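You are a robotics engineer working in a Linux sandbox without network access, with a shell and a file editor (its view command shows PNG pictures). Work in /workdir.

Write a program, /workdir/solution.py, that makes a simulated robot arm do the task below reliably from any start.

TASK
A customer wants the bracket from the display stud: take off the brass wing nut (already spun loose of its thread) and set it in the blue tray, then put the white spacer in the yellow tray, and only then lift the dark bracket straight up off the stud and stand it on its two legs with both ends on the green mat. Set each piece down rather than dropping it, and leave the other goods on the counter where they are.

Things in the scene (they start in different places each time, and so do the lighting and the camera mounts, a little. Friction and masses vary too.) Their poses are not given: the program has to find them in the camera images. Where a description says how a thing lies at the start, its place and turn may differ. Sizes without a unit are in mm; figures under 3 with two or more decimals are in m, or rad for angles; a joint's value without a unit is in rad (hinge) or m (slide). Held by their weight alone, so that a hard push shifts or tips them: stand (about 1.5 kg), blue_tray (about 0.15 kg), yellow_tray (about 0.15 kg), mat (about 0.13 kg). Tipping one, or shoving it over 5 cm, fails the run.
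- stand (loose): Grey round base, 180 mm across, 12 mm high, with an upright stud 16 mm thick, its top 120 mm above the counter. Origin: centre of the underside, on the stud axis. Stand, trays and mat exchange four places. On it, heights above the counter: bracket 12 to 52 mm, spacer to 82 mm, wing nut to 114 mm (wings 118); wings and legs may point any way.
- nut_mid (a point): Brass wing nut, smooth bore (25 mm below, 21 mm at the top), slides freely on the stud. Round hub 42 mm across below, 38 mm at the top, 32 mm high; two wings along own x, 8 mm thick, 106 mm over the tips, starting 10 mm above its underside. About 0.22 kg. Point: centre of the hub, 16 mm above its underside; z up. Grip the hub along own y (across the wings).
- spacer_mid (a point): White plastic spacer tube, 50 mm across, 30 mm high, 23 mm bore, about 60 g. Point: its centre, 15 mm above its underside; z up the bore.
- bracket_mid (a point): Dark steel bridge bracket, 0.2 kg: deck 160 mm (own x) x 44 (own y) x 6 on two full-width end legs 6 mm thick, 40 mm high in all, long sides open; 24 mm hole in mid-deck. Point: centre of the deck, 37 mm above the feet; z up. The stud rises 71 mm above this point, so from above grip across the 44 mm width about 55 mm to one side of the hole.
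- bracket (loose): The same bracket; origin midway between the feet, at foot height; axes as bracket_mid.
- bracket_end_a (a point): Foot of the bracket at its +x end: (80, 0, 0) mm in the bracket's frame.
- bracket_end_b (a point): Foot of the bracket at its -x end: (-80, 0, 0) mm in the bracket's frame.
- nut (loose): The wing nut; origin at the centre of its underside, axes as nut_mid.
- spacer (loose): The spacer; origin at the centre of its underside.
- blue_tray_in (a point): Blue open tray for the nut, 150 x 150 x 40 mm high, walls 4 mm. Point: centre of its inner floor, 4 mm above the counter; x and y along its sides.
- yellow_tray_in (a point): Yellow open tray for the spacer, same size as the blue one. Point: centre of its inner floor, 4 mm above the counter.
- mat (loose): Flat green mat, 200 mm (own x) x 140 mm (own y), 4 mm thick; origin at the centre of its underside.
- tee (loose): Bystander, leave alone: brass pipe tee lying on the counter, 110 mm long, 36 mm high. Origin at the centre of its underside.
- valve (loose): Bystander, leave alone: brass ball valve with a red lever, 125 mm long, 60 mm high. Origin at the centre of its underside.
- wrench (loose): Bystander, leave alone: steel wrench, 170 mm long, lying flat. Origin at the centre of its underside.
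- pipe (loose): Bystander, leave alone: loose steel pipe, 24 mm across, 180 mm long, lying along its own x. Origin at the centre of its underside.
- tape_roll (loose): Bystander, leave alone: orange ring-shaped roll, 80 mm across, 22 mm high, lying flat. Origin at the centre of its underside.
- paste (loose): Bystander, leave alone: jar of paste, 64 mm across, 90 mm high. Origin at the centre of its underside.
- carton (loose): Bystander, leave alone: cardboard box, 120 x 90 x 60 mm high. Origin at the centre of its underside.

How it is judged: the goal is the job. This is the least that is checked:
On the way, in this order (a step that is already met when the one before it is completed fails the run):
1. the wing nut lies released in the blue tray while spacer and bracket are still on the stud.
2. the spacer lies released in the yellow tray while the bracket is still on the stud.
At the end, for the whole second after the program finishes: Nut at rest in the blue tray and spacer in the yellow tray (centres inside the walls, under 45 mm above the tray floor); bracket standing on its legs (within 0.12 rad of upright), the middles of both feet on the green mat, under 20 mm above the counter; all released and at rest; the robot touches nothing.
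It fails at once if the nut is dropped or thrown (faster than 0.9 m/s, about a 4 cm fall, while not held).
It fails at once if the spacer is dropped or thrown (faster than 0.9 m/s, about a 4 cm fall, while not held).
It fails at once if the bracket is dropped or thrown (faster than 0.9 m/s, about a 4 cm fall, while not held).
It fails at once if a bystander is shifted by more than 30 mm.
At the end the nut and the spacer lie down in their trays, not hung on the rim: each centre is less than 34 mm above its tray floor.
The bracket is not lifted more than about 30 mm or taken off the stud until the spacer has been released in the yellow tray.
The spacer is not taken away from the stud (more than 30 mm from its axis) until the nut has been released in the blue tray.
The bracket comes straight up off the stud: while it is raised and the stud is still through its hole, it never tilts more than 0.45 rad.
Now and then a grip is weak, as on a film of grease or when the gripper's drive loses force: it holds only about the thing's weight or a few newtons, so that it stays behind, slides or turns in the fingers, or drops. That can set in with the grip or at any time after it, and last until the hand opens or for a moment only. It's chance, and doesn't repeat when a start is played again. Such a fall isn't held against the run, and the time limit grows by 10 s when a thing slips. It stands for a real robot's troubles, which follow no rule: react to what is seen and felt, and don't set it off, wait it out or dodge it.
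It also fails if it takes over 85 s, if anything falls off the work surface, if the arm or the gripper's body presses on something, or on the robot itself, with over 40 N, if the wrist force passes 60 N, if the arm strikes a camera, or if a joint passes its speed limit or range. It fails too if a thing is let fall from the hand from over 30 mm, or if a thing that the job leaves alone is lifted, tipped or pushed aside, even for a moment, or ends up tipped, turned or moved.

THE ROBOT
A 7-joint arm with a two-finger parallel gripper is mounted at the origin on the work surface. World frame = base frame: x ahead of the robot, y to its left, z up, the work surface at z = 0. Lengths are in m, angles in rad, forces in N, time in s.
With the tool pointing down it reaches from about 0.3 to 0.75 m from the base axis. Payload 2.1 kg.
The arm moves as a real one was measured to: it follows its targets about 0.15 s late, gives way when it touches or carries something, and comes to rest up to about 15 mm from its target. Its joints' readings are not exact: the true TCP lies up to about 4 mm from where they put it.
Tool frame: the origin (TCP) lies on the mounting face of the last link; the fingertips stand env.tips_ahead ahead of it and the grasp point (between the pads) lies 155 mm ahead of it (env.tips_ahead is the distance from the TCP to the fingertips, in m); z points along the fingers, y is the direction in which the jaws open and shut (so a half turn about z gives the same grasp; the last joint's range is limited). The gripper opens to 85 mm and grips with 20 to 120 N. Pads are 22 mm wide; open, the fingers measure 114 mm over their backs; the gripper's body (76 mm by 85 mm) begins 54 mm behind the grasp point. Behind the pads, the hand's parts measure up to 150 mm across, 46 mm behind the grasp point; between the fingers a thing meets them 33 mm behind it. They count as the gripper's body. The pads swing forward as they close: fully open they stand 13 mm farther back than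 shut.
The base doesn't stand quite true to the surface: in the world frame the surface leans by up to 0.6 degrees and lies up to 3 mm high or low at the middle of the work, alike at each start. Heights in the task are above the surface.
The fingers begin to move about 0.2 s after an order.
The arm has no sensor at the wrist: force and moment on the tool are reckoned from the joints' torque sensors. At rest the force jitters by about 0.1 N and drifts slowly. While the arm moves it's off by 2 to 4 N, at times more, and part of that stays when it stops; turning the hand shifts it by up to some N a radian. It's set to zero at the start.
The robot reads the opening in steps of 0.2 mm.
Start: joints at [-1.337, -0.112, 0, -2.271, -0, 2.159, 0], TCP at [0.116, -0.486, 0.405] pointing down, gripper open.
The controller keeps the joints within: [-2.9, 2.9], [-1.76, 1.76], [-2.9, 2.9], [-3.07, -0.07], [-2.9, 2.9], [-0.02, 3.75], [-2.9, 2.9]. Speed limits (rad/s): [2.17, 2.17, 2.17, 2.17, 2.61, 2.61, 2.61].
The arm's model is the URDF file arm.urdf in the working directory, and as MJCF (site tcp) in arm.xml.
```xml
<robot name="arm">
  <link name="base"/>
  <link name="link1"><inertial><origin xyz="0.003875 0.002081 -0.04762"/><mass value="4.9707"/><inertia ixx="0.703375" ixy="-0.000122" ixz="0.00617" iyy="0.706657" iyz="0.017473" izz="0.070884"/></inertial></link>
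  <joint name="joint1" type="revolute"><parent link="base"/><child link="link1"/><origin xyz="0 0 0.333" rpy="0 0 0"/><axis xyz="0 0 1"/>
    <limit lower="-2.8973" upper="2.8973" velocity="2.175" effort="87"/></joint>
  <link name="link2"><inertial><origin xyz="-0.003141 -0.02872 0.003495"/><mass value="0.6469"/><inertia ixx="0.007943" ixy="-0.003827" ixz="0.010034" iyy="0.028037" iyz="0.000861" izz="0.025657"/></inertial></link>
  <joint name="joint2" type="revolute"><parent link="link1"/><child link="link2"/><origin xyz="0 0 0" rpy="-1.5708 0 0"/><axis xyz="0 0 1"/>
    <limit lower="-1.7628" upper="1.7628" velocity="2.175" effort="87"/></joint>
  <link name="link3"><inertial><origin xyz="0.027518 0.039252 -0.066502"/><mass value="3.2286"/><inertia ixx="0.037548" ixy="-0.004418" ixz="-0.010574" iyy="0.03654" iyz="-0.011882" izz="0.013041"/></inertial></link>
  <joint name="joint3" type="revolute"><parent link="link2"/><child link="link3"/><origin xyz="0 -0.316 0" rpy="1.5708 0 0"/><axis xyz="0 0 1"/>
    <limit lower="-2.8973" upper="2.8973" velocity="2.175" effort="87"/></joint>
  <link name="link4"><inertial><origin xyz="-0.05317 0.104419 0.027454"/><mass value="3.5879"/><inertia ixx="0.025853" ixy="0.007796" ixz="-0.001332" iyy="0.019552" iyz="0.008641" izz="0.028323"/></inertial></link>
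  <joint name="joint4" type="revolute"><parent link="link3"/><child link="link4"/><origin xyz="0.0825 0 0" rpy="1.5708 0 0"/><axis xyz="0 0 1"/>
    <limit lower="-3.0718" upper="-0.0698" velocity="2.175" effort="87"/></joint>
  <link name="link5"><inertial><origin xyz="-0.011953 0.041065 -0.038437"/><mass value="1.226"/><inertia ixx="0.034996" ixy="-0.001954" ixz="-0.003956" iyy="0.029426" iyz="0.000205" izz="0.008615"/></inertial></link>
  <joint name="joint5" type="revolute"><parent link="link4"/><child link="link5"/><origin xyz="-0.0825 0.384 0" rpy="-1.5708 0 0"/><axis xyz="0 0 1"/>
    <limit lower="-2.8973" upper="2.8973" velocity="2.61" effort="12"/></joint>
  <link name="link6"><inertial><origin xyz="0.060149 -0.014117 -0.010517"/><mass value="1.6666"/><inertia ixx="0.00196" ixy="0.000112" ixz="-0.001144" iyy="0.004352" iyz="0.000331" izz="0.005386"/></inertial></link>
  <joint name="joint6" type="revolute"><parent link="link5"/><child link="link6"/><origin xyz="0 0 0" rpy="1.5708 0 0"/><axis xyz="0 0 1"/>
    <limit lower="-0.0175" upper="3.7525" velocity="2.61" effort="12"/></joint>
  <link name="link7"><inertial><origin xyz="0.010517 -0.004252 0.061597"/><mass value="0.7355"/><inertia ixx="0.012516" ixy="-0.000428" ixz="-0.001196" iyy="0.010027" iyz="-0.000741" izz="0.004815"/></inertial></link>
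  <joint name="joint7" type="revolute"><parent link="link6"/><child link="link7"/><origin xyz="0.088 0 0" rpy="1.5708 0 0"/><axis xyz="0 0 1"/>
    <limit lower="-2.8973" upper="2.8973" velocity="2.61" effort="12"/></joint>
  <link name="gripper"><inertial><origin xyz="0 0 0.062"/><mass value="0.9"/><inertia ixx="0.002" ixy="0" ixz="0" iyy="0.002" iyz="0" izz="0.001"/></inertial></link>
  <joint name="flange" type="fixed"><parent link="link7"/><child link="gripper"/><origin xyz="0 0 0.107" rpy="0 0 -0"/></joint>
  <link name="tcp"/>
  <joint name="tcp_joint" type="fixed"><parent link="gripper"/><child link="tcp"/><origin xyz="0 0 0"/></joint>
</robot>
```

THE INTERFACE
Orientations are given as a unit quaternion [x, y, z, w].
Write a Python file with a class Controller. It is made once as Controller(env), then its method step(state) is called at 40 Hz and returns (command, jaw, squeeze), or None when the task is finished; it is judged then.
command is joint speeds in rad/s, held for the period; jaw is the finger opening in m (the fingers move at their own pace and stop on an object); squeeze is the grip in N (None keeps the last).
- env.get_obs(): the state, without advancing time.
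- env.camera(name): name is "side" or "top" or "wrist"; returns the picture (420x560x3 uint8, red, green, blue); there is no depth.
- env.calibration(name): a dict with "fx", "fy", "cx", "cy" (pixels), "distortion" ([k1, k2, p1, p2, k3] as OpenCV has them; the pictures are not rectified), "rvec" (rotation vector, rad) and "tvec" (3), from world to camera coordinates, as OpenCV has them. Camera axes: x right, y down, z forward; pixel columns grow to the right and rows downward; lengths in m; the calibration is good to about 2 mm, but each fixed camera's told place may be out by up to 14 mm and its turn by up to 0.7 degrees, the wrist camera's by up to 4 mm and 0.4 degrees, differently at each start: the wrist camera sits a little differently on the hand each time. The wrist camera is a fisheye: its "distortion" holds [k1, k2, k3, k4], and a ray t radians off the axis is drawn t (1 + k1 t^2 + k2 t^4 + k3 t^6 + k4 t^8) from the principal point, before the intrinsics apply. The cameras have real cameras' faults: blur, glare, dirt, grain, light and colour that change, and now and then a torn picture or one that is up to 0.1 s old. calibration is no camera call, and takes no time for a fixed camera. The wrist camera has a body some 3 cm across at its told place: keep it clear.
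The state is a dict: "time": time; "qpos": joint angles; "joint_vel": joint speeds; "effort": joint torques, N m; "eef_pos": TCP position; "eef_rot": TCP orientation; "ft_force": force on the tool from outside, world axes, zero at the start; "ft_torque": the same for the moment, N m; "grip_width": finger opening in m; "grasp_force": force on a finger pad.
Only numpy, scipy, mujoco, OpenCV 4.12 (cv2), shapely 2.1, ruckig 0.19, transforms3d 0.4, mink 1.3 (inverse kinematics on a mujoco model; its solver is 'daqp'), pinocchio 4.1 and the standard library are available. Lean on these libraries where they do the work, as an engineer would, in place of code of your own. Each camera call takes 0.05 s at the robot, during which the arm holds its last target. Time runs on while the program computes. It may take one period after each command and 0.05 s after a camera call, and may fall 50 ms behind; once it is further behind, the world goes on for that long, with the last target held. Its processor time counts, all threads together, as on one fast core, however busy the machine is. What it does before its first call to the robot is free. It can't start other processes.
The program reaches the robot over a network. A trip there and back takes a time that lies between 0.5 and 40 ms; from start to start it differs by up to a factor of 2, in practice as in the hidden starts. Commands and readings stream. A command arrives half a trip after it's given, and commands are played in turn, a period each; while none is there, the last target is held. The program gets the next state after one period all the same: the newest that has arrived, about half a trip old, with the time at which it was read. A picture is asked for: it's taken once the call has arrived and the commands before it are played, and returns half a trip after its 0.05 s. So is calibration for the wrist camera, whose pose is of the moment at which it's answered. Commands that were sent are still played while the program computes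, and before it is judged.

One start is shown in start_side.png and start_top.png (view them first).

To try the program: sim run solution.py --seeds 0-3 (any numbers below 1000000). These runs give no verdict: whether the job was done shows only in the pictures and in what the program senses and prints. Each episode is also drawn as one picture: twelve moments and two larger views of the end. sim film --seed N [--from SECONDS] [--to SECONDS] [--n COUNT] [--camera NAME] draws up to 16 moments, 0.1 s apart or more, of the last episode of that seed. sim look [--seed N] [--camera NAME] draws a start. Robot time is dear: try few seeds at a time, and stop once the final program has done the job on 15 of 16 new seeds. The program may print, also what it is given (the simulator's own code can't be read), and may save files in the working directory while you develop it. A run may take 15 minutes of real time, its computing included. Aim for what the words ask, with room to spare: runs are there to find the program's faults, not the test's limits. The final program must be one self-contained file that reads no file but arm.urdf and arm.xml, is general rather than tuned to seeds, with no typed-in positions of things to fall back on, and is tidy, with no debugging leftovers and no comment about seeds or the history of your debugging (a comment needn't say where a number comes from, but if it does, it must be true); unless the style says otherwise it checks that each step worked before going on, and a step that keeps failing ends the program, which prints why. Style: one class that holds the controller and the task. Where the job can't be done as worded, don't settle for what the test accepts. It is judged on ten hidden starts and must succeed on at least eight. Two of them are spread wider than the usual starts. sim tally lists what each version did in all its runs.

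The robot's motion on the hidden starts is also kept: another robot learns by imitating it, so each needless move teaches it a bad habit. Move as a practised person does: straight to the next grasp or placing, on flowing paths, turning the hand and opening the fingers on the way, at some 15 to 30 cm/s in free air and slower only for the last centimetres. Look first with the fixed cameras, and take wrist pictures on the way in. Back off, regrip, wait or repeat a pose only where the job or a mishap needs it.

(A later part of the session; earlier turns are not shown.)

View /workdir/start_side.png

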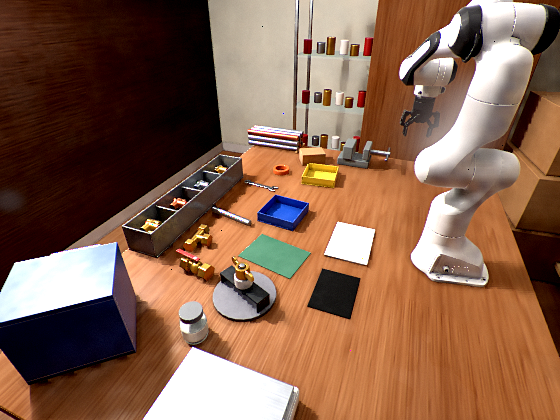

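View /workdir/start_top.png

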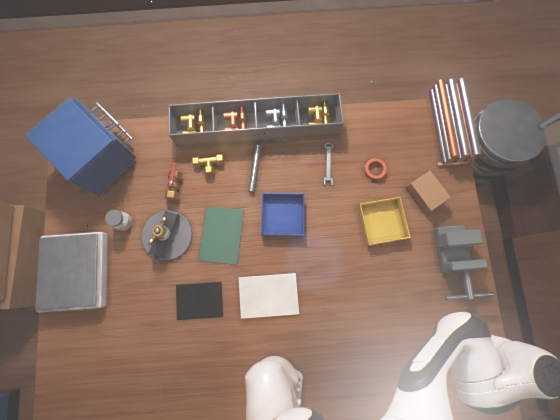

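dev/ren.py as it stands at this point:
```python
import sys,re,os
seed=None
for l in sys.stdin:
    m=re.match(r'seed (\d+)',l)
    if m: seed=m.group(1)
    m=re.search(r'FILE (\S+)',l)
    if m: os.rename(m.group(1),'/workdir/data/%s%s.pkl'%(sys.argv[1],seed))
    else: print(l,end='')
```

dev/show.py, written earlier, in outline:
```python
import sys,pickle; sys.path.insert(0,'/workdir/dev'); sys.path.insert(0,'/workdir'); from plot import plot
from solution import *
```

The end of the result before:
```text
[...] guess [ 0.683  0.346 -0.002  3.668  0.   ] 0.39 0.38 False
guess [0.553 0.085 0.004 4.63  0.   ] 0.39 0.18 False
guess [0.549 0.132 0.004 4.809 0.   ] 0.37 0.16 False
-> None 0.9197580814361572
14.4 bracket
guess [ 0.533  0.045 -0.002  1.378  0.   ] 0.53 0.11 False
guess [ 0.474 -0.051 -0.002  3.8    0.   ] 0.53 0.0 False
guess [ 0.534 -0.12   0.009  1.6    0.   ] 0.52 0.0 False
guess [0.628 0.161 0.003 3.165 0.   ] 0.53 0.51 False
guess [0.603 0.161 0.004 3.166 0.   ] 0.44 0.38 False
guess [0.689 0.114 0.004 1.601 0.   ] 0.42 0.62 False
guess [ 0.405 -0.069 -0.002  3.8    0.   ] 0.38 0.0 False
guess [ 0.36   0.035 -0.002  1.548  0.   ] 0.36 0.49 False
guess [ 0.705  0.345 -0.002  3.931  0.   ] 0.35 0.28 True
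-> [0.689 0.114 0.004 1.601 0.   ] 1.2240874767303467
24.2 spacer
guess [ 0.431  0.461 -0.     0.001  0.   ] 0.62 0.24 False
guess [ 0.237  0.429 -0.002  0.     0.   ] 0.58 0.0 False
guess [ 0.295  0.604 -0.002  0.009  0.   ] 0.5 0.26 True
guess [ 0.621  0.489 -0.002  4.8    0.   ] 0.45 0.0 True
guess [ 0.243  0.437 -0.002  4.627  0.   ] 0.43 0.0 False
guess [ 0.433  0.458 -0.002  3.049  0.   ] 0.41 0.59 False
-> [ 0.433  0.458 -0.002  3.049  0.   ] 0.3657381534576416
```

```bash
cd /workdir; time sim run logged.py --seeds 2-7 | python dev/ren.py r; python dev/show.py r2 >/dev/null
```

View /workdir/pics/b.png

```text
seed 2: ran (25.06 s, 0.07 s of it while the program computed)
  peaks (forces smoothed over 0.04 s; joint_speed as a share of its limit): {'wrist_N': 12.2, 'joint_speed': 0.49}
  printed:
    touch -0.0021
    placed [ 0.56518076  0.28292897  0.00221982 -0.74957445  0.        ] 0.9375251113879876
    touch -0.0025
    placed [ 4.76319180e-01  9.96312054e-02 -6.87828235e-05 -7.43794640e-01
      0.00000000e+00] 0.8989698027455529
    held [ 0.    -0.002 -0.     0.001 -0.002] 0.93
    held [ 0.    -0.003 -0.     0.001  0.001] 1.0
    held [-0.    -0.002 -0.     0.008 -0.008] 1.0
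    held [-0.002 -0.    -0.001  0.002  0.004] 0.99
    touch -0.0005
    placed [ 0.47705763 -0.46837608  0.0033995  -3.09549145  0.        ] 0.40038829414468063
    Done: nut and spacer are in their trays and the bracket stands on the mat.
seed 3: ran (24.51 s, 0.07 s of it while the program computed)
  peaks (forces smoothed over 0.04 s; joint_speed as a share of its limit): {'wrist_N': 6.8, 'joint_speed': 0.72}
  printed:
    touch -0.0007
    placed [ 5.61374042e-01  3.17680825e-01 -3.44780196e-04 -6.29448653e-01
      0.00000000e+00] 0.8524590163934426
    touch -0.0019
    placed [ 0.46353971 -0.41054253  0.00277848 -1.14204061  0.        ] 0.9069767441860465
    held [-0.001 -0.002  0.001 -0.005  0.02 ] 0.95
    held [-0.001 -0.003  0.001 -0.006  0.02 ] 1.0
    held [ 0.002 -0.002  0.001 -0.011  0.019] 0.98
    held [ 0.003  0.     0.001 -0.009  0.02 ] 1.0
    touch 0.0013
    placed [0.49142949 0.13038121 0.00167535 0.06369682 0.        ] 0.6492798757134822
    Done: nut and spacer are in their trays and the bracket stands on the mat.
seed 4: ran (24.3 s, 0.07 s of it while the program computed)
  peaks (forces smoothed over 0.04 s; joint_speed as a share of its limit): {'wrist_N': 6.56, 'joint_speed': 0.76}
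  printed:
    touch -0.0021
    placed [ 4.52965577e-01  2.69367727e-01  2.73860446e-04 -6.74035116e-01
      0.00000000e+00] 0.6140350877192983
    touch -0.0022
    placed [ 0.4934037  -0.42007532  0.0030577  -1.14409662  0.        ] 0.9069767441860465
    held [-0.001 -0.002 -0.    -0.009  0.005] 0.84
    held [-0.001 -0.002 -0.    -0.009  0.011] 0.99
    held [ 0.001 -0.002  0.001 -0.012 -0.01 ] 0.94
    held [ 0.003 -0.001  0.    -0.011  0.006] 0.91
    touch 0.0017
    placed [ 4.96069903e-01  4.55466178e-02  3.57379715e-04 -1.68928251e-01
      0.00000000e+00] 0.4793697925550597
    Done: nut and spacer are in their trays and the bracket stands on the mat.
seed 5: ran (40.47 s, 0.07 s of it while the program computed)
  peaks (forces smoothed over 0.04 s; joint_speed as a share of its limit): {'wrist_N': 31.72, 'joint_speed': 0.59}
  printed:
    touch -0.0022
    placed [ 0.48028904 -0.41102544  0.00113063 -0.95265197  0.        ] 0.7913048819259361
    touch -0.002
    placed [ 4.80127117e-01  3.92340554e-01  1.71939151e-04 -8.04001540e-02
      0.00000000e+00] 0.813953488372093
    held [ 0.002 -0.     0.001  0.005  0.075] 0.91
    held [ 0.002 -0.001  0.001  0.004  0.09 ] 0.98
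    21.4 s: the bracket turned in the fingers.
    on stud 0.960729586973525
    held [ 0.003 -0.     0.     0.011  0.084] 0.78
    25.9 s: the bracket turned in the fingers.
    on stud 0.9114998333286821
    held [-0.001  0.002  0.    -0.024  0.017] 0.96
    held [-1.000e-03 -1.000e-03  0.000e+00  2.300e-02  1.098e+00] 0.59
    31.6 s: the bracket turned in the fingers.
    on stud 0.9724244940699193
    held [ 0.     0.001 -0.    -0.019  0.012] 0.99
    held [ 0.001  0.    -0.    -0.019  0.018] 1.0
    held [ 0.     0.001  0.    -0.022  0.012] 0.99
    held [-0.003  0.    -0.001 -0.024 -0.02 ] 0.92
    touch -0.0012
    placed [ 0.6193211  -0.09778426  0.00403014  0.21587657  0.        ] 0.6329324559161538
    Done: nut and spacer are in their trays and the bracket stands on the mat.
seed 6: ran (26.11 s, 0.06 s of it while the program computed)
  peaks (forces smoothed over 0.04 s; joint_speed as a share of its limit): {'wrist_N': 7.96, 'joint_speed': 0.42}
  printed:
    touch -0.0005
    placed [ 0.63416385 -0.13714976  0.00241247 -0.72168445  0.        ] 0.5763303685572839
    touch -0.0014
    placed [ 0.50811865  0.13217185  0.00067689 -0.49795335  0.        ] 0.8837209302325582
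    held [-0.001 -0.002  0.    -0.012  0.018] 0.83
    held [-0.001 -0.003 -0.    -0.011  0.018] 0.99
    held [ 0.002 -0.001  0.001 -0.01   0.008] 1.0
    held [ 0.003  0.     0.    -0.011  0.016] 0.99
    touch 0.0047
    placed [0.53822432 0.3822515  0.00170431 0.21032264 0.        ] 0.8562451046809816
    Done: nut and spacer are in their trays and the bracket stands on the mat.
seed 7: ran (27.92 s, 0.06 s of it while the program computed)
  peaks (forces smoothed over 0.04 s; joint_speed as a share of its limit): {'wrist_N': 8.0, 'joint_speed': 0.43}
  printed:
    4.9 s: the nut stayed behind.
    on stud 0.7
    touch 0.0001
    placed [ 0.4421193   0.44012234  0.00130058 -0.69087237  0.        ] 0.511451238105374
    touch 0.0007
    placed [ 0.5452269  -0.34304852  0.00306164 -1.07836748  0.        ] 0.9302325581395349
    held [0.002 0.    0.001 0.004 0.031] 0.94
    held [0.002 0.    0.001 0.004 0.027] 1.0
    held [0.001 0.    0.001 0.    0.023] 1.0
    held [-0.002  0.001 -0.001  0.004 -0.014] 0.9
    touch 0.0019
    placed [ 0.55735702 -0.04769983  0.00349996 -0.14827035  0.        ] 0.568499469863517
    Done: nut and spacer are in their trays and the bracket stands on the mat.
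seed 2 drawn, picture: /workdir/pics/film_26_2.png
seed 3 drawn, picture: /workdir/pics/film_26_3.png
seed 4 drawn, picture: /workdir/pics/film_26_4.png
seed 5 drawn, picture: /workdir/pics/film_26_5.png
seed 6 drawn, picture: /workdir/pics/film_26_6.png
seed 7 drawn, picture: /workdir/pics/film_26_7.png
6 run

real	9m12.502s
user	0m0.128s
sys	0m0.052s
```

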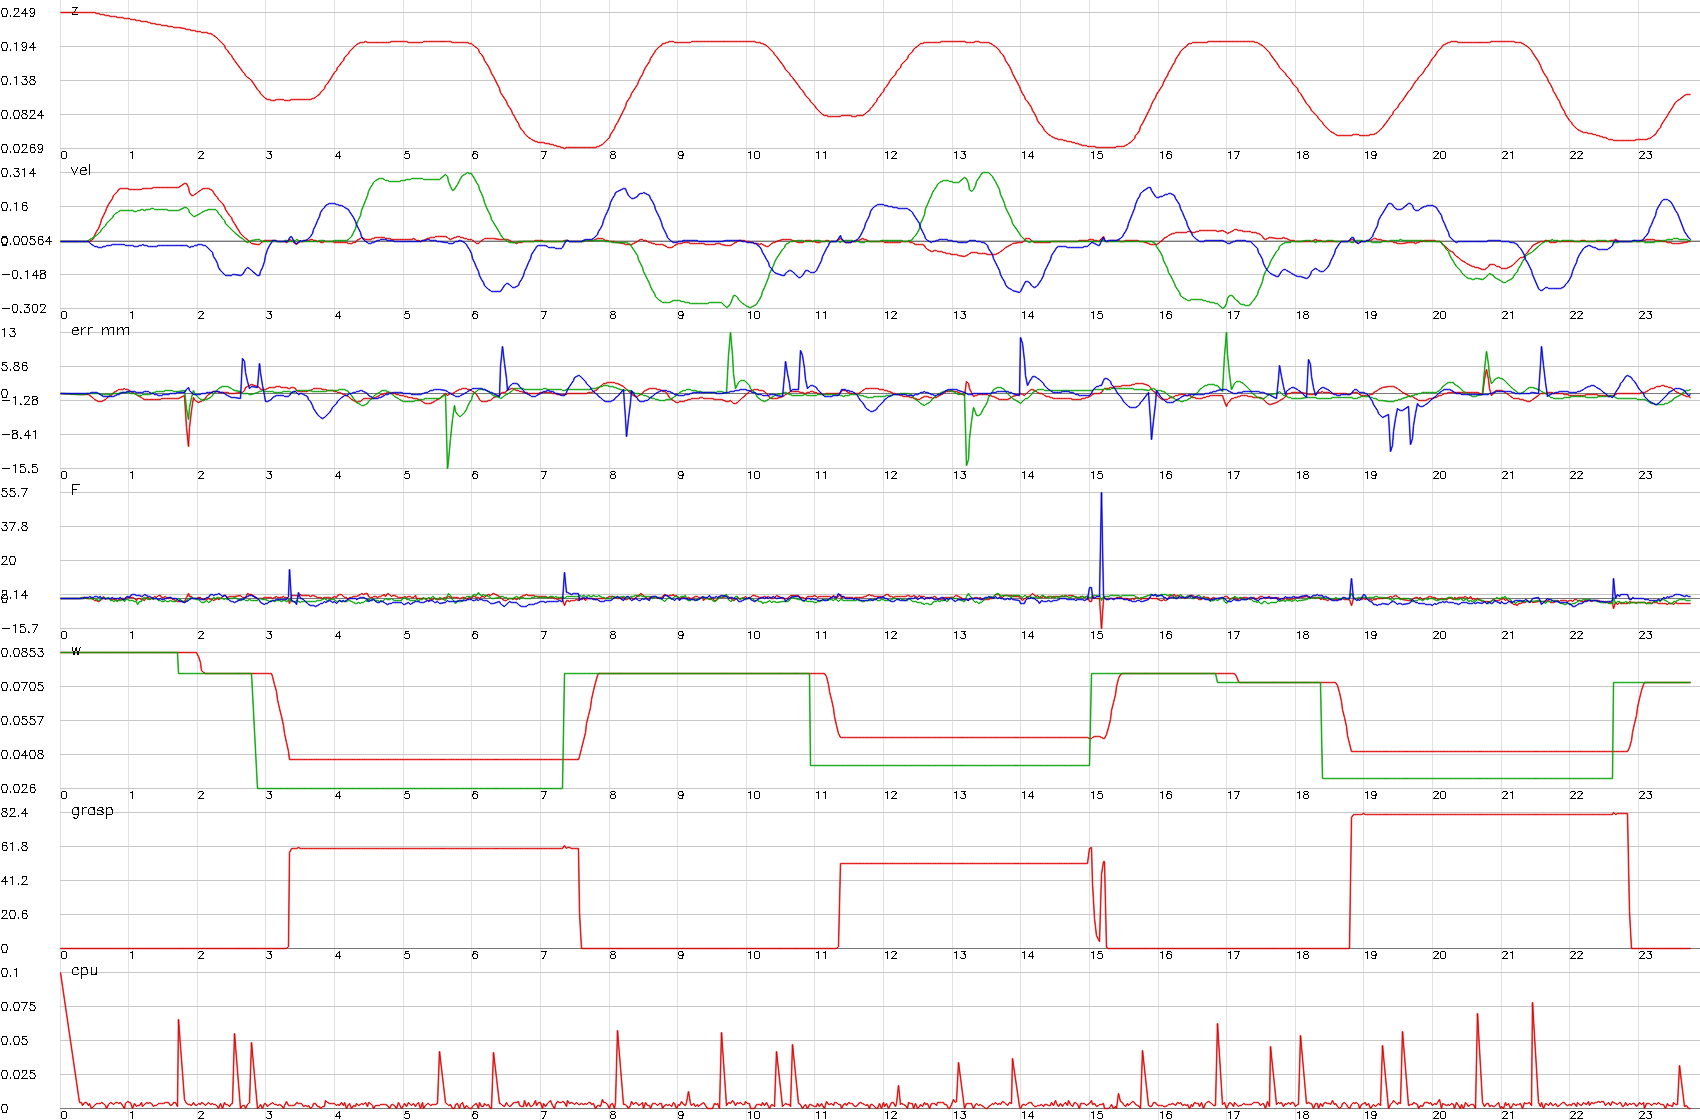

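```bash
cd /workdir; python dev/show.py r7 2 9 > /dev/null; cp pics/b.png pics/c.png; python dev/show.py r5 18 40
```

View /workdir/pics/b.png

View /workdir/pics/a.png

View /workdir/pics/c.png

```text
18.01 [477.243 124.379  -5.454   2.705   0.   ] 0.98 v 0.06
18.44 [477.199 125.663  -4.096   2.706   0.   ] 0.96 v 0.01
19.63 [528.857 101.027  60.609  -0.443  -0.077] 0.91 v 0.01
19.92 [528.113 101.391 103.894  -0.441  -0.092] 0.98 v 0.00
22.85 [476.819 124.83   -3.669   2.703   0.   ] 0.99 v 0.00
22.85 [476.702 124.581   8.218   2.703   0.   ] 0.96 v 0.00
22.96 [476.757 124.844  -3.725   2.702   0.   ] 0.99 v 0.00
23.09 [476.787 124.849  -3.705   2.702   0.   ] 0.98 v 0.00
23.63 [477.096 125.2    -5.238   2.699   0.   ] 0.97 v 0.00
24.82 [527.58  100.729  60.054  -0.449  -0.088] 0.78 v 0.01
27.33 [476.867 124.527  -3.929   2.494   0.   ] 0.76 v 0.01
27.33 [475.572 122.659   8.323   2.537   0.   ] 0.91 v 0.01
27.44 [477.125 124.56   -3.715   2.491   0.   ] 0.76 v 0.00
27.98 [476.994 124.425  -3.762   2.49    0.   ] 0.76 v 0.02
28.67 [477.119 124.781  -3.955   2.491   0.   ] 0.74 v 0.00
29.82 [524.813  88.386  58.825  -0.627  -0.018] 0.96 v 0.00
30.11 [524.051  90.404 102.83   -0.674  -1.1  ] 0.59 v 0.00
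33.04 [477.063 124.437  -3.802   2.462   0.   ] 0.74 v 0.00
33.04 [475.409 122.148   8.262   2.516   0.   ] 0.97 v 0.00
33.16 [477.014 124.424  -3.865   2.461   0.   ] 0.74 v 0.00
33.32 [477.011 124.391  -3.87    2.462   0.   ] 0.73 v 0.01
34.01 [477.187 124.74   -5.338   2.459   0.   ] 0.73 v 0.01
35.17 [523.354  86.973  59.189  -0.659  -0.016] 0.99 v 0.01
35.46 [522.082  87.012 104.914  -0.659  -0.022] 1.00 v 0.01
36.24 [540.096  67.935 200.504  -0.557  -0.013] 0.99 v 0.23
36.24 [616.926 -97.806   0.449   0.176   0.   ] 1.00 v 0.23
37.05 [671.166 -83.78  152.915   0.182   0.029] 0.92 v 0.07
37.05 [618.901 -94.733  -3.018   0.187   0.   ] 1.00 v 0.07
39.06 [619.321 -97.784   4.03    0.216   0.   ] 0.63 v 0.01
```

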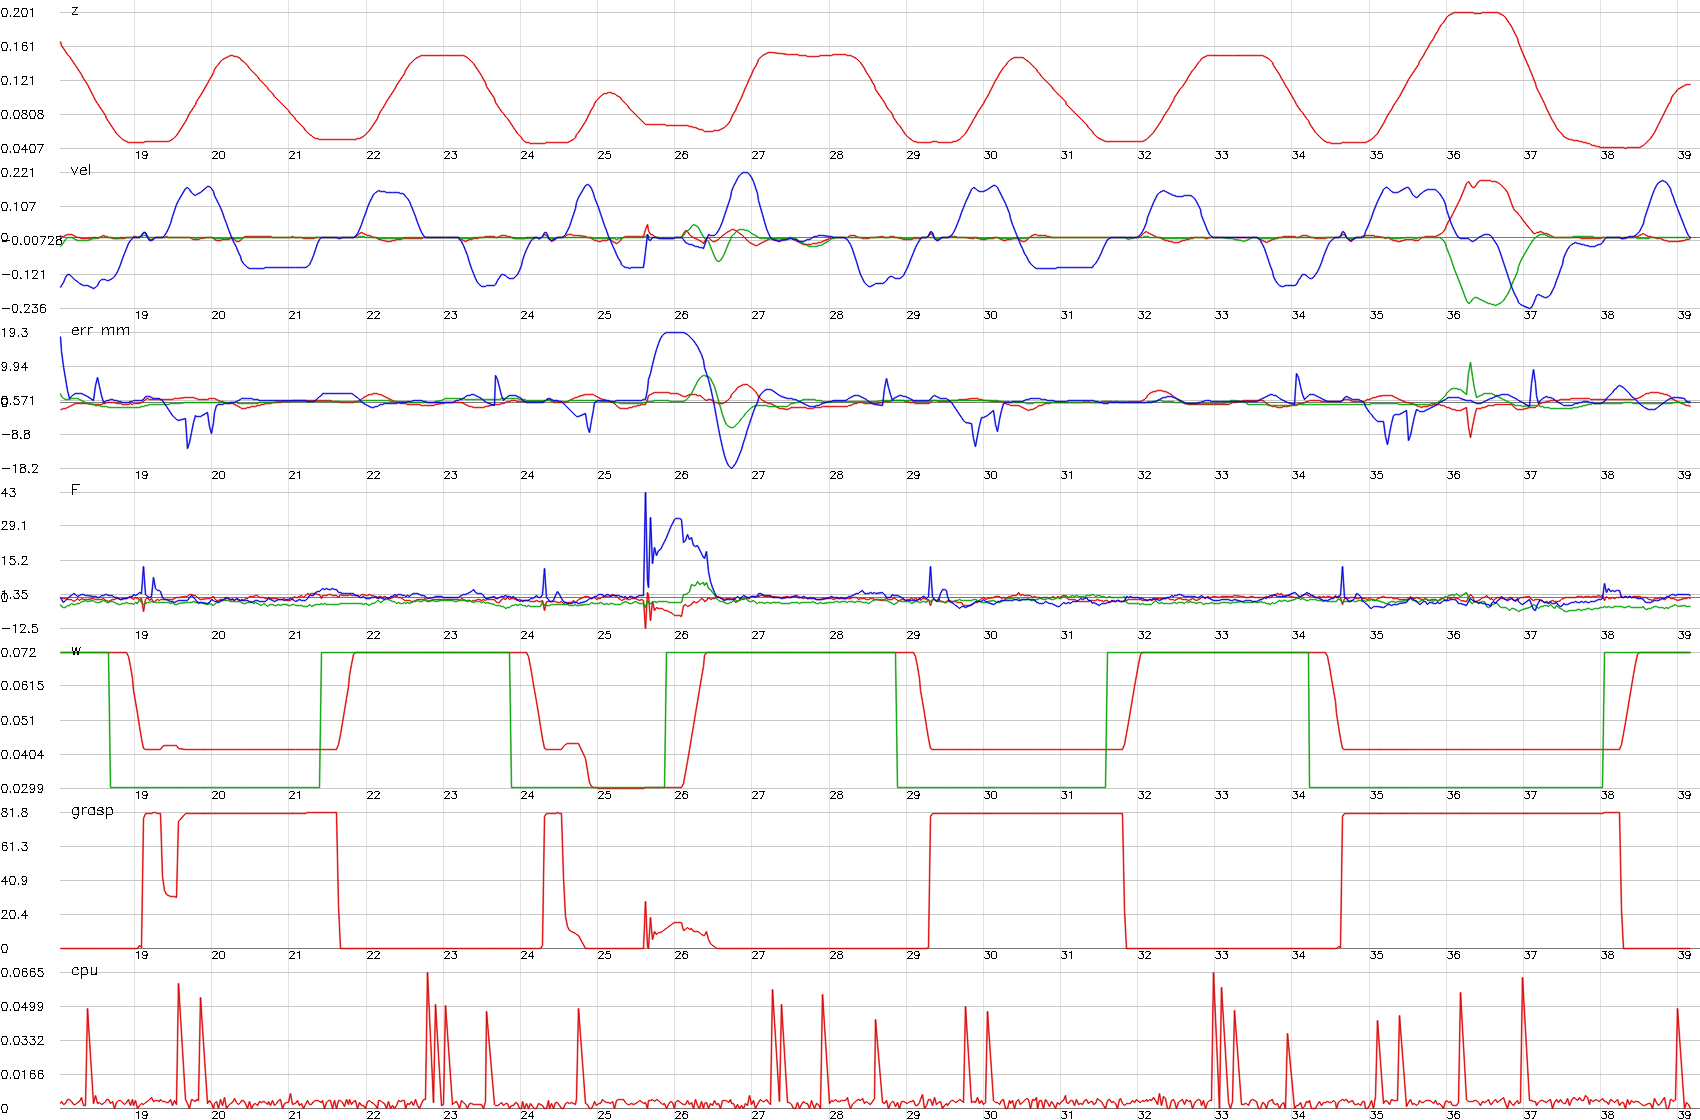

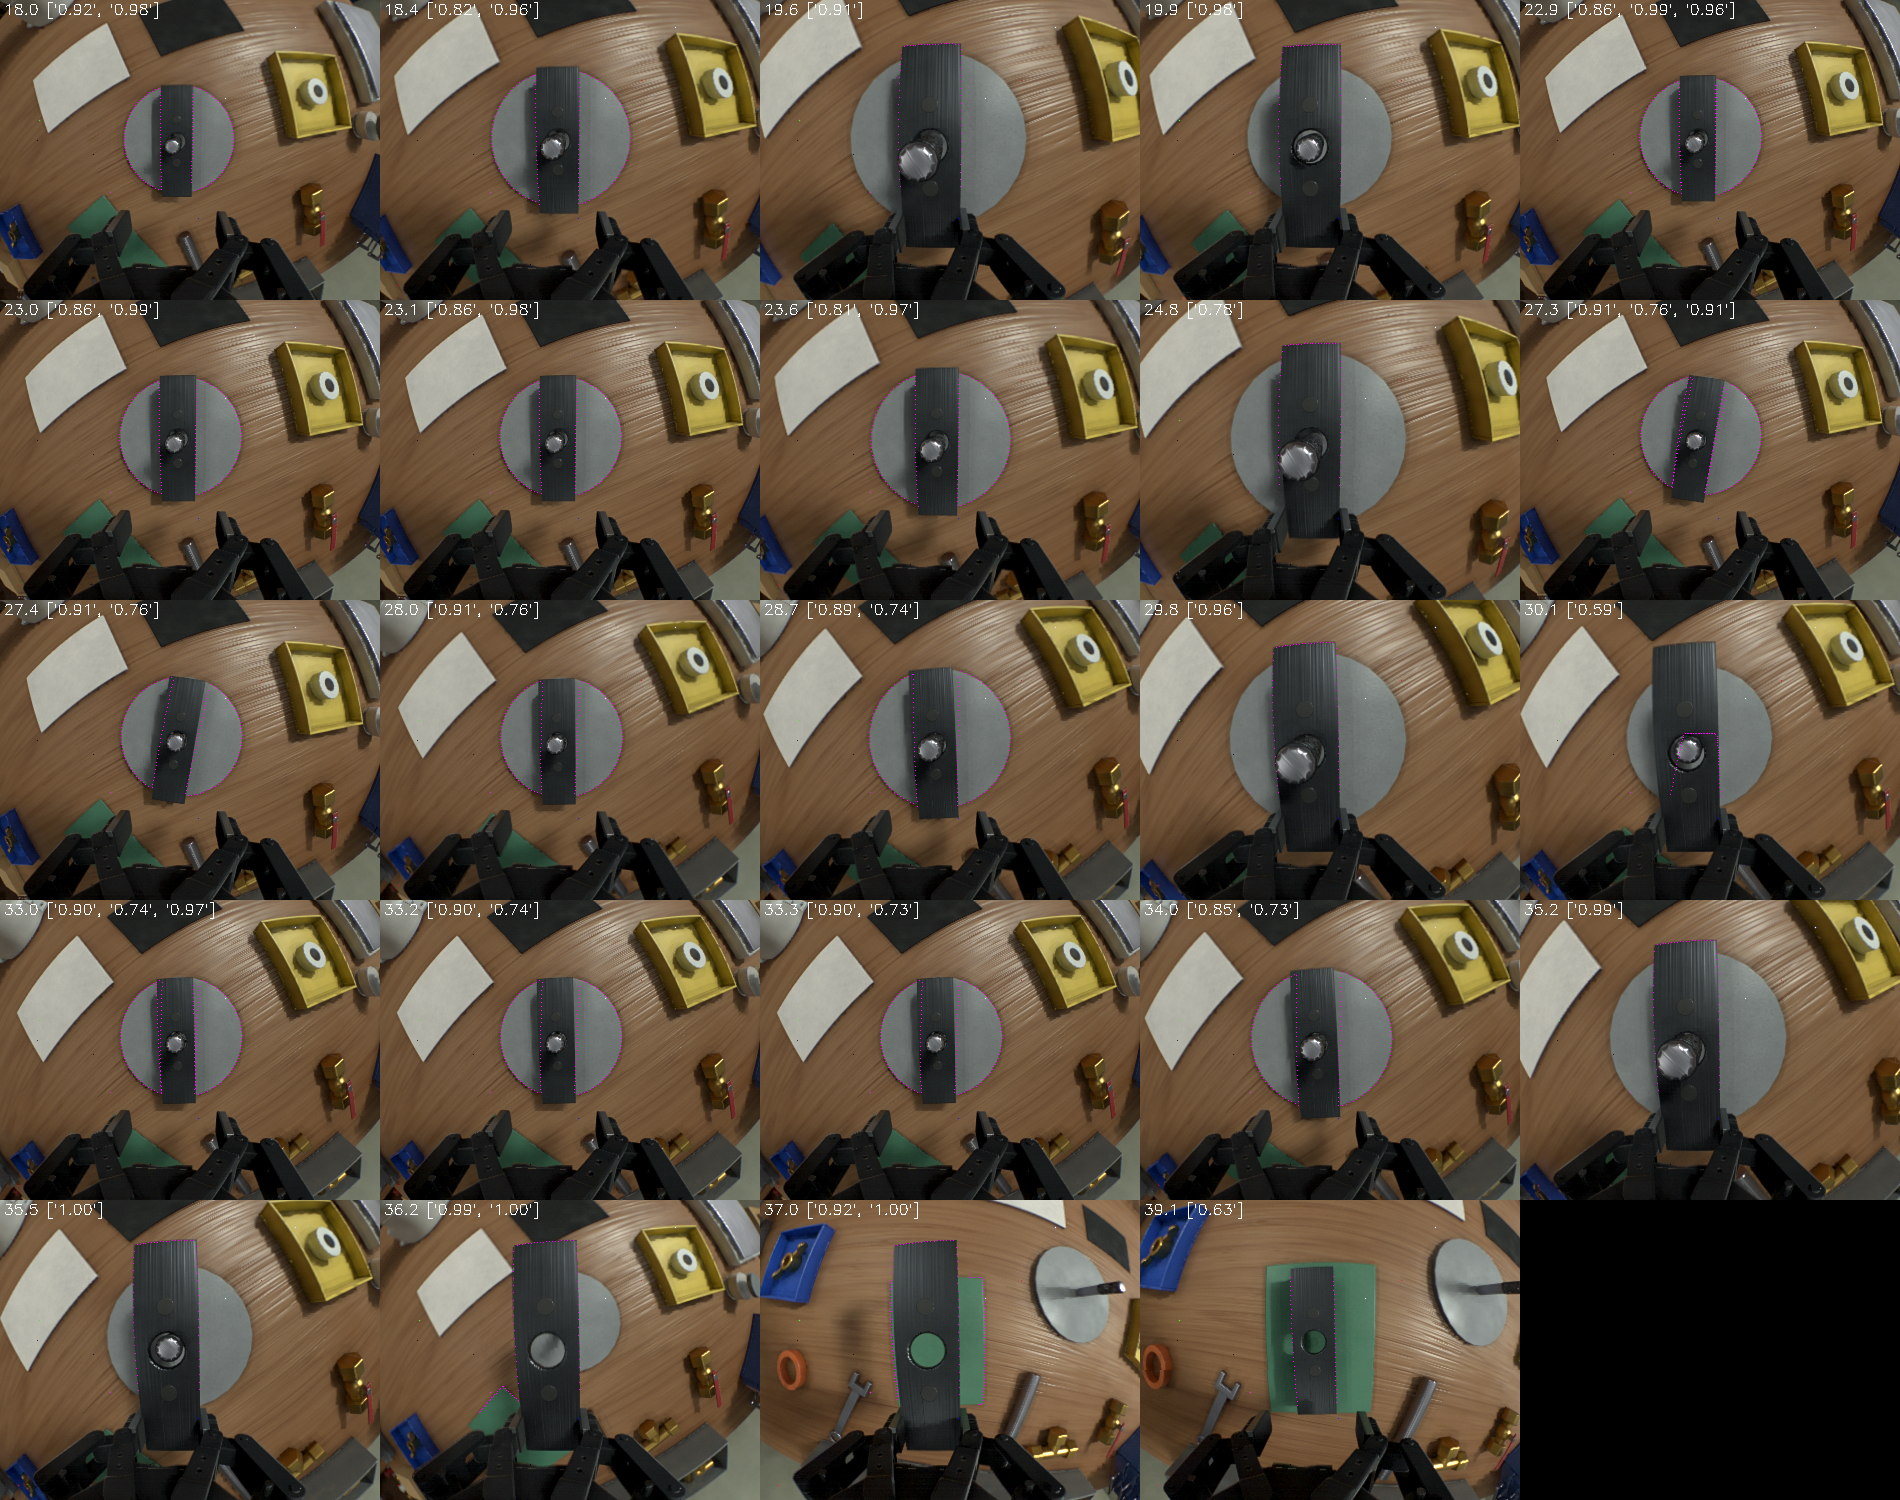

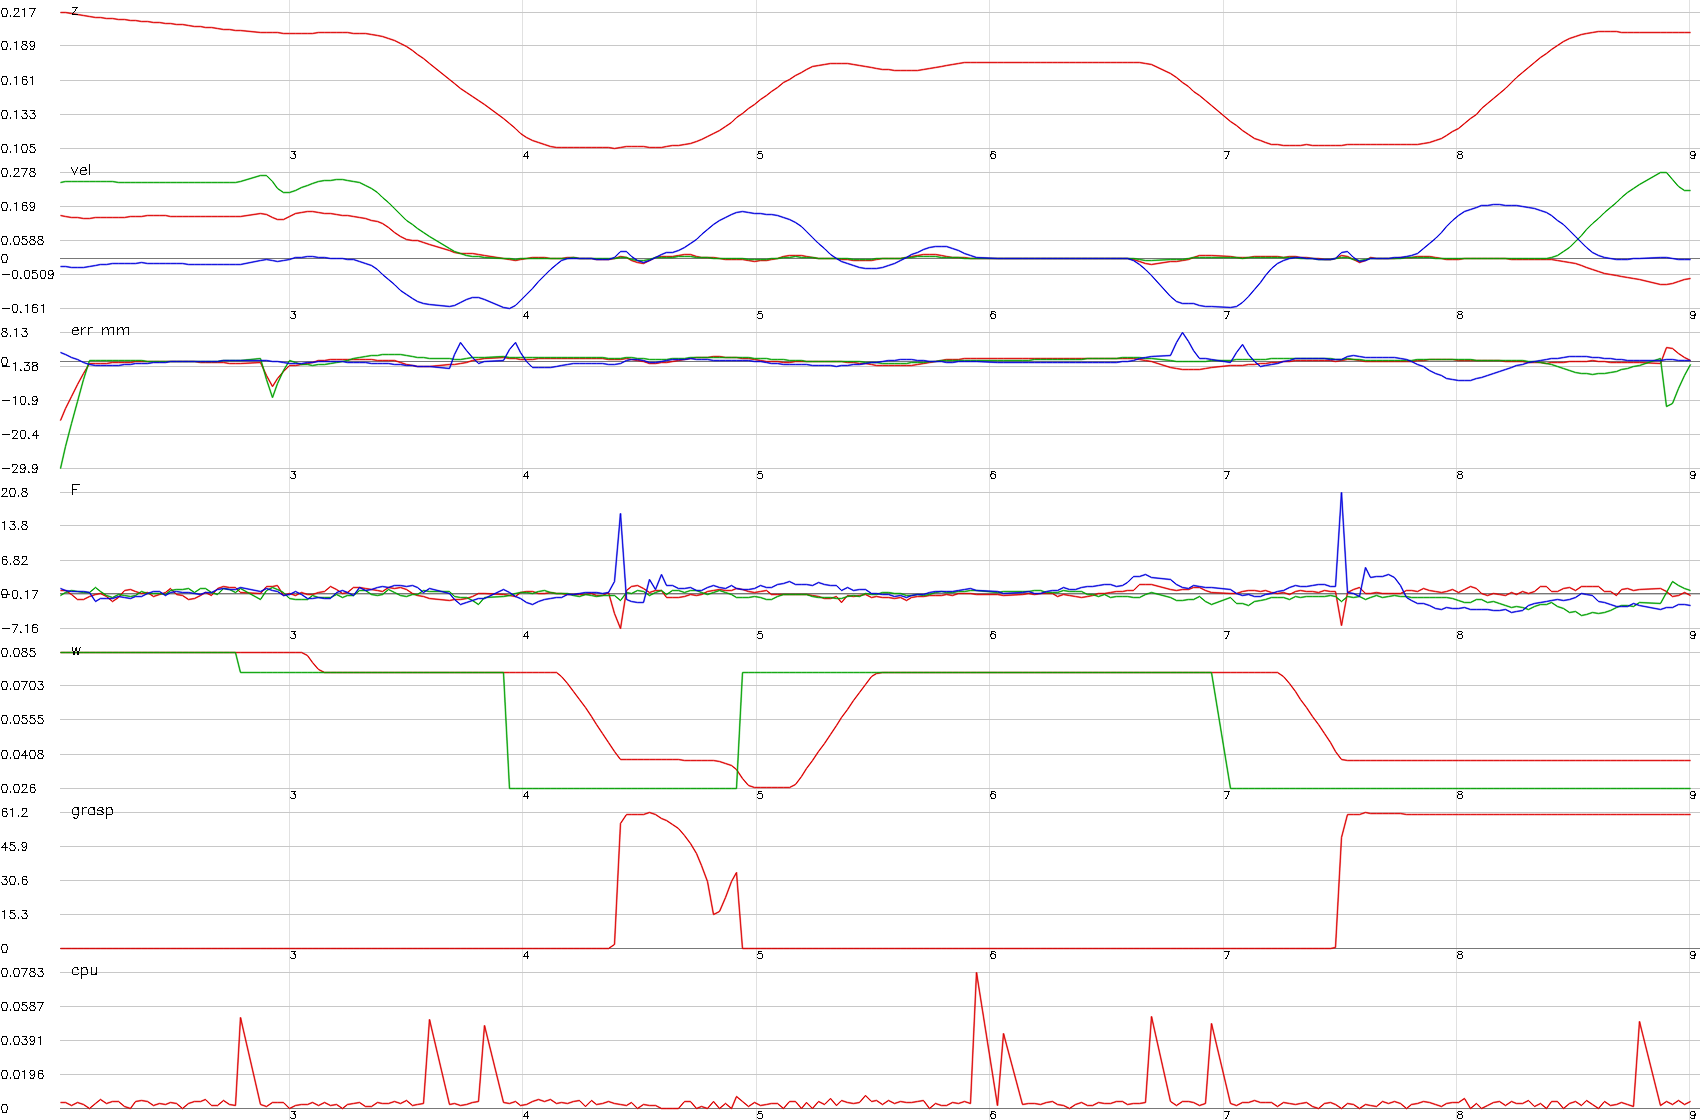

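```bash
cd /workdir; cat > dev/tp.py <<'E'
import sys; sys.path.insert(0,'dev')
from show import *
rows=[]
for n in sys.argv[1:]:
    L,V=load(n); row=[]; off=[]
    for v in V:
        for m,o,p,sh in v.fits[-1:]:
            if o is not None and len(o[0])==60 and v.speed<.02: off.append((p-v.held_at)[:3]@turn(p)*1e3)
            if m is not None and any(len(m)==len(M) and np.array_equal(m[0][1],M[0][1]) for M in (NUT,SPACER,BRACKET)):
                p2,sh2=c._fit(v,m,p,(0.01, 0.01, 0.004, 0.15, 0), (9, 6, 4, 3, 2))
                u=c._project(v,place(np.array([[0,0,.02]]),p))[0]; S=1.8; M=np.array([[S,0,150-S*u[0]],[0,S,150-S*u[1]]]); im=cv2.warpAffine(v.raw,M,(300,300),flags=cv2.INTER_CUBIC)
                sp,al,co=c._outline(v,m,p2)
                for x in c._in_picture(v,sp,al,p2)[0]: cv2.circle(im,tuple(np.round(x*S+M[:,2]).astype(int)),1,(255,0,255),-1)
                cv2.putText(im,'%s %.2f %.2f'%(n,sh,sh2),(3,14),0,.5,(255,255,255),1); row.append(im)
    print(n,np.median(off,0)); rows+=row[-3:]
while len(rows)%6: rows.append(rows[0]*0)
cv2.imwrite('pics/a.png',np.vstack([np.hstack(rows[k:k+6]) for k in range(0,len(rows),6)])[...,::-1])
E
python dev/tp.py r2 r3 r4 r5 r6 r7
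```

View /workdir/pics/a.png

```text
r2 [-2.445 -0.339  0.305]
r3 [-2.647 -0.55  -0.566]
r4 [-2.19  -0.075  0.299]
r5 [-0.309 -0.707 -0.186]
r6 [-2.747  0.029  0.131]
r7 [-1.711 -0.32  -0.926]
```

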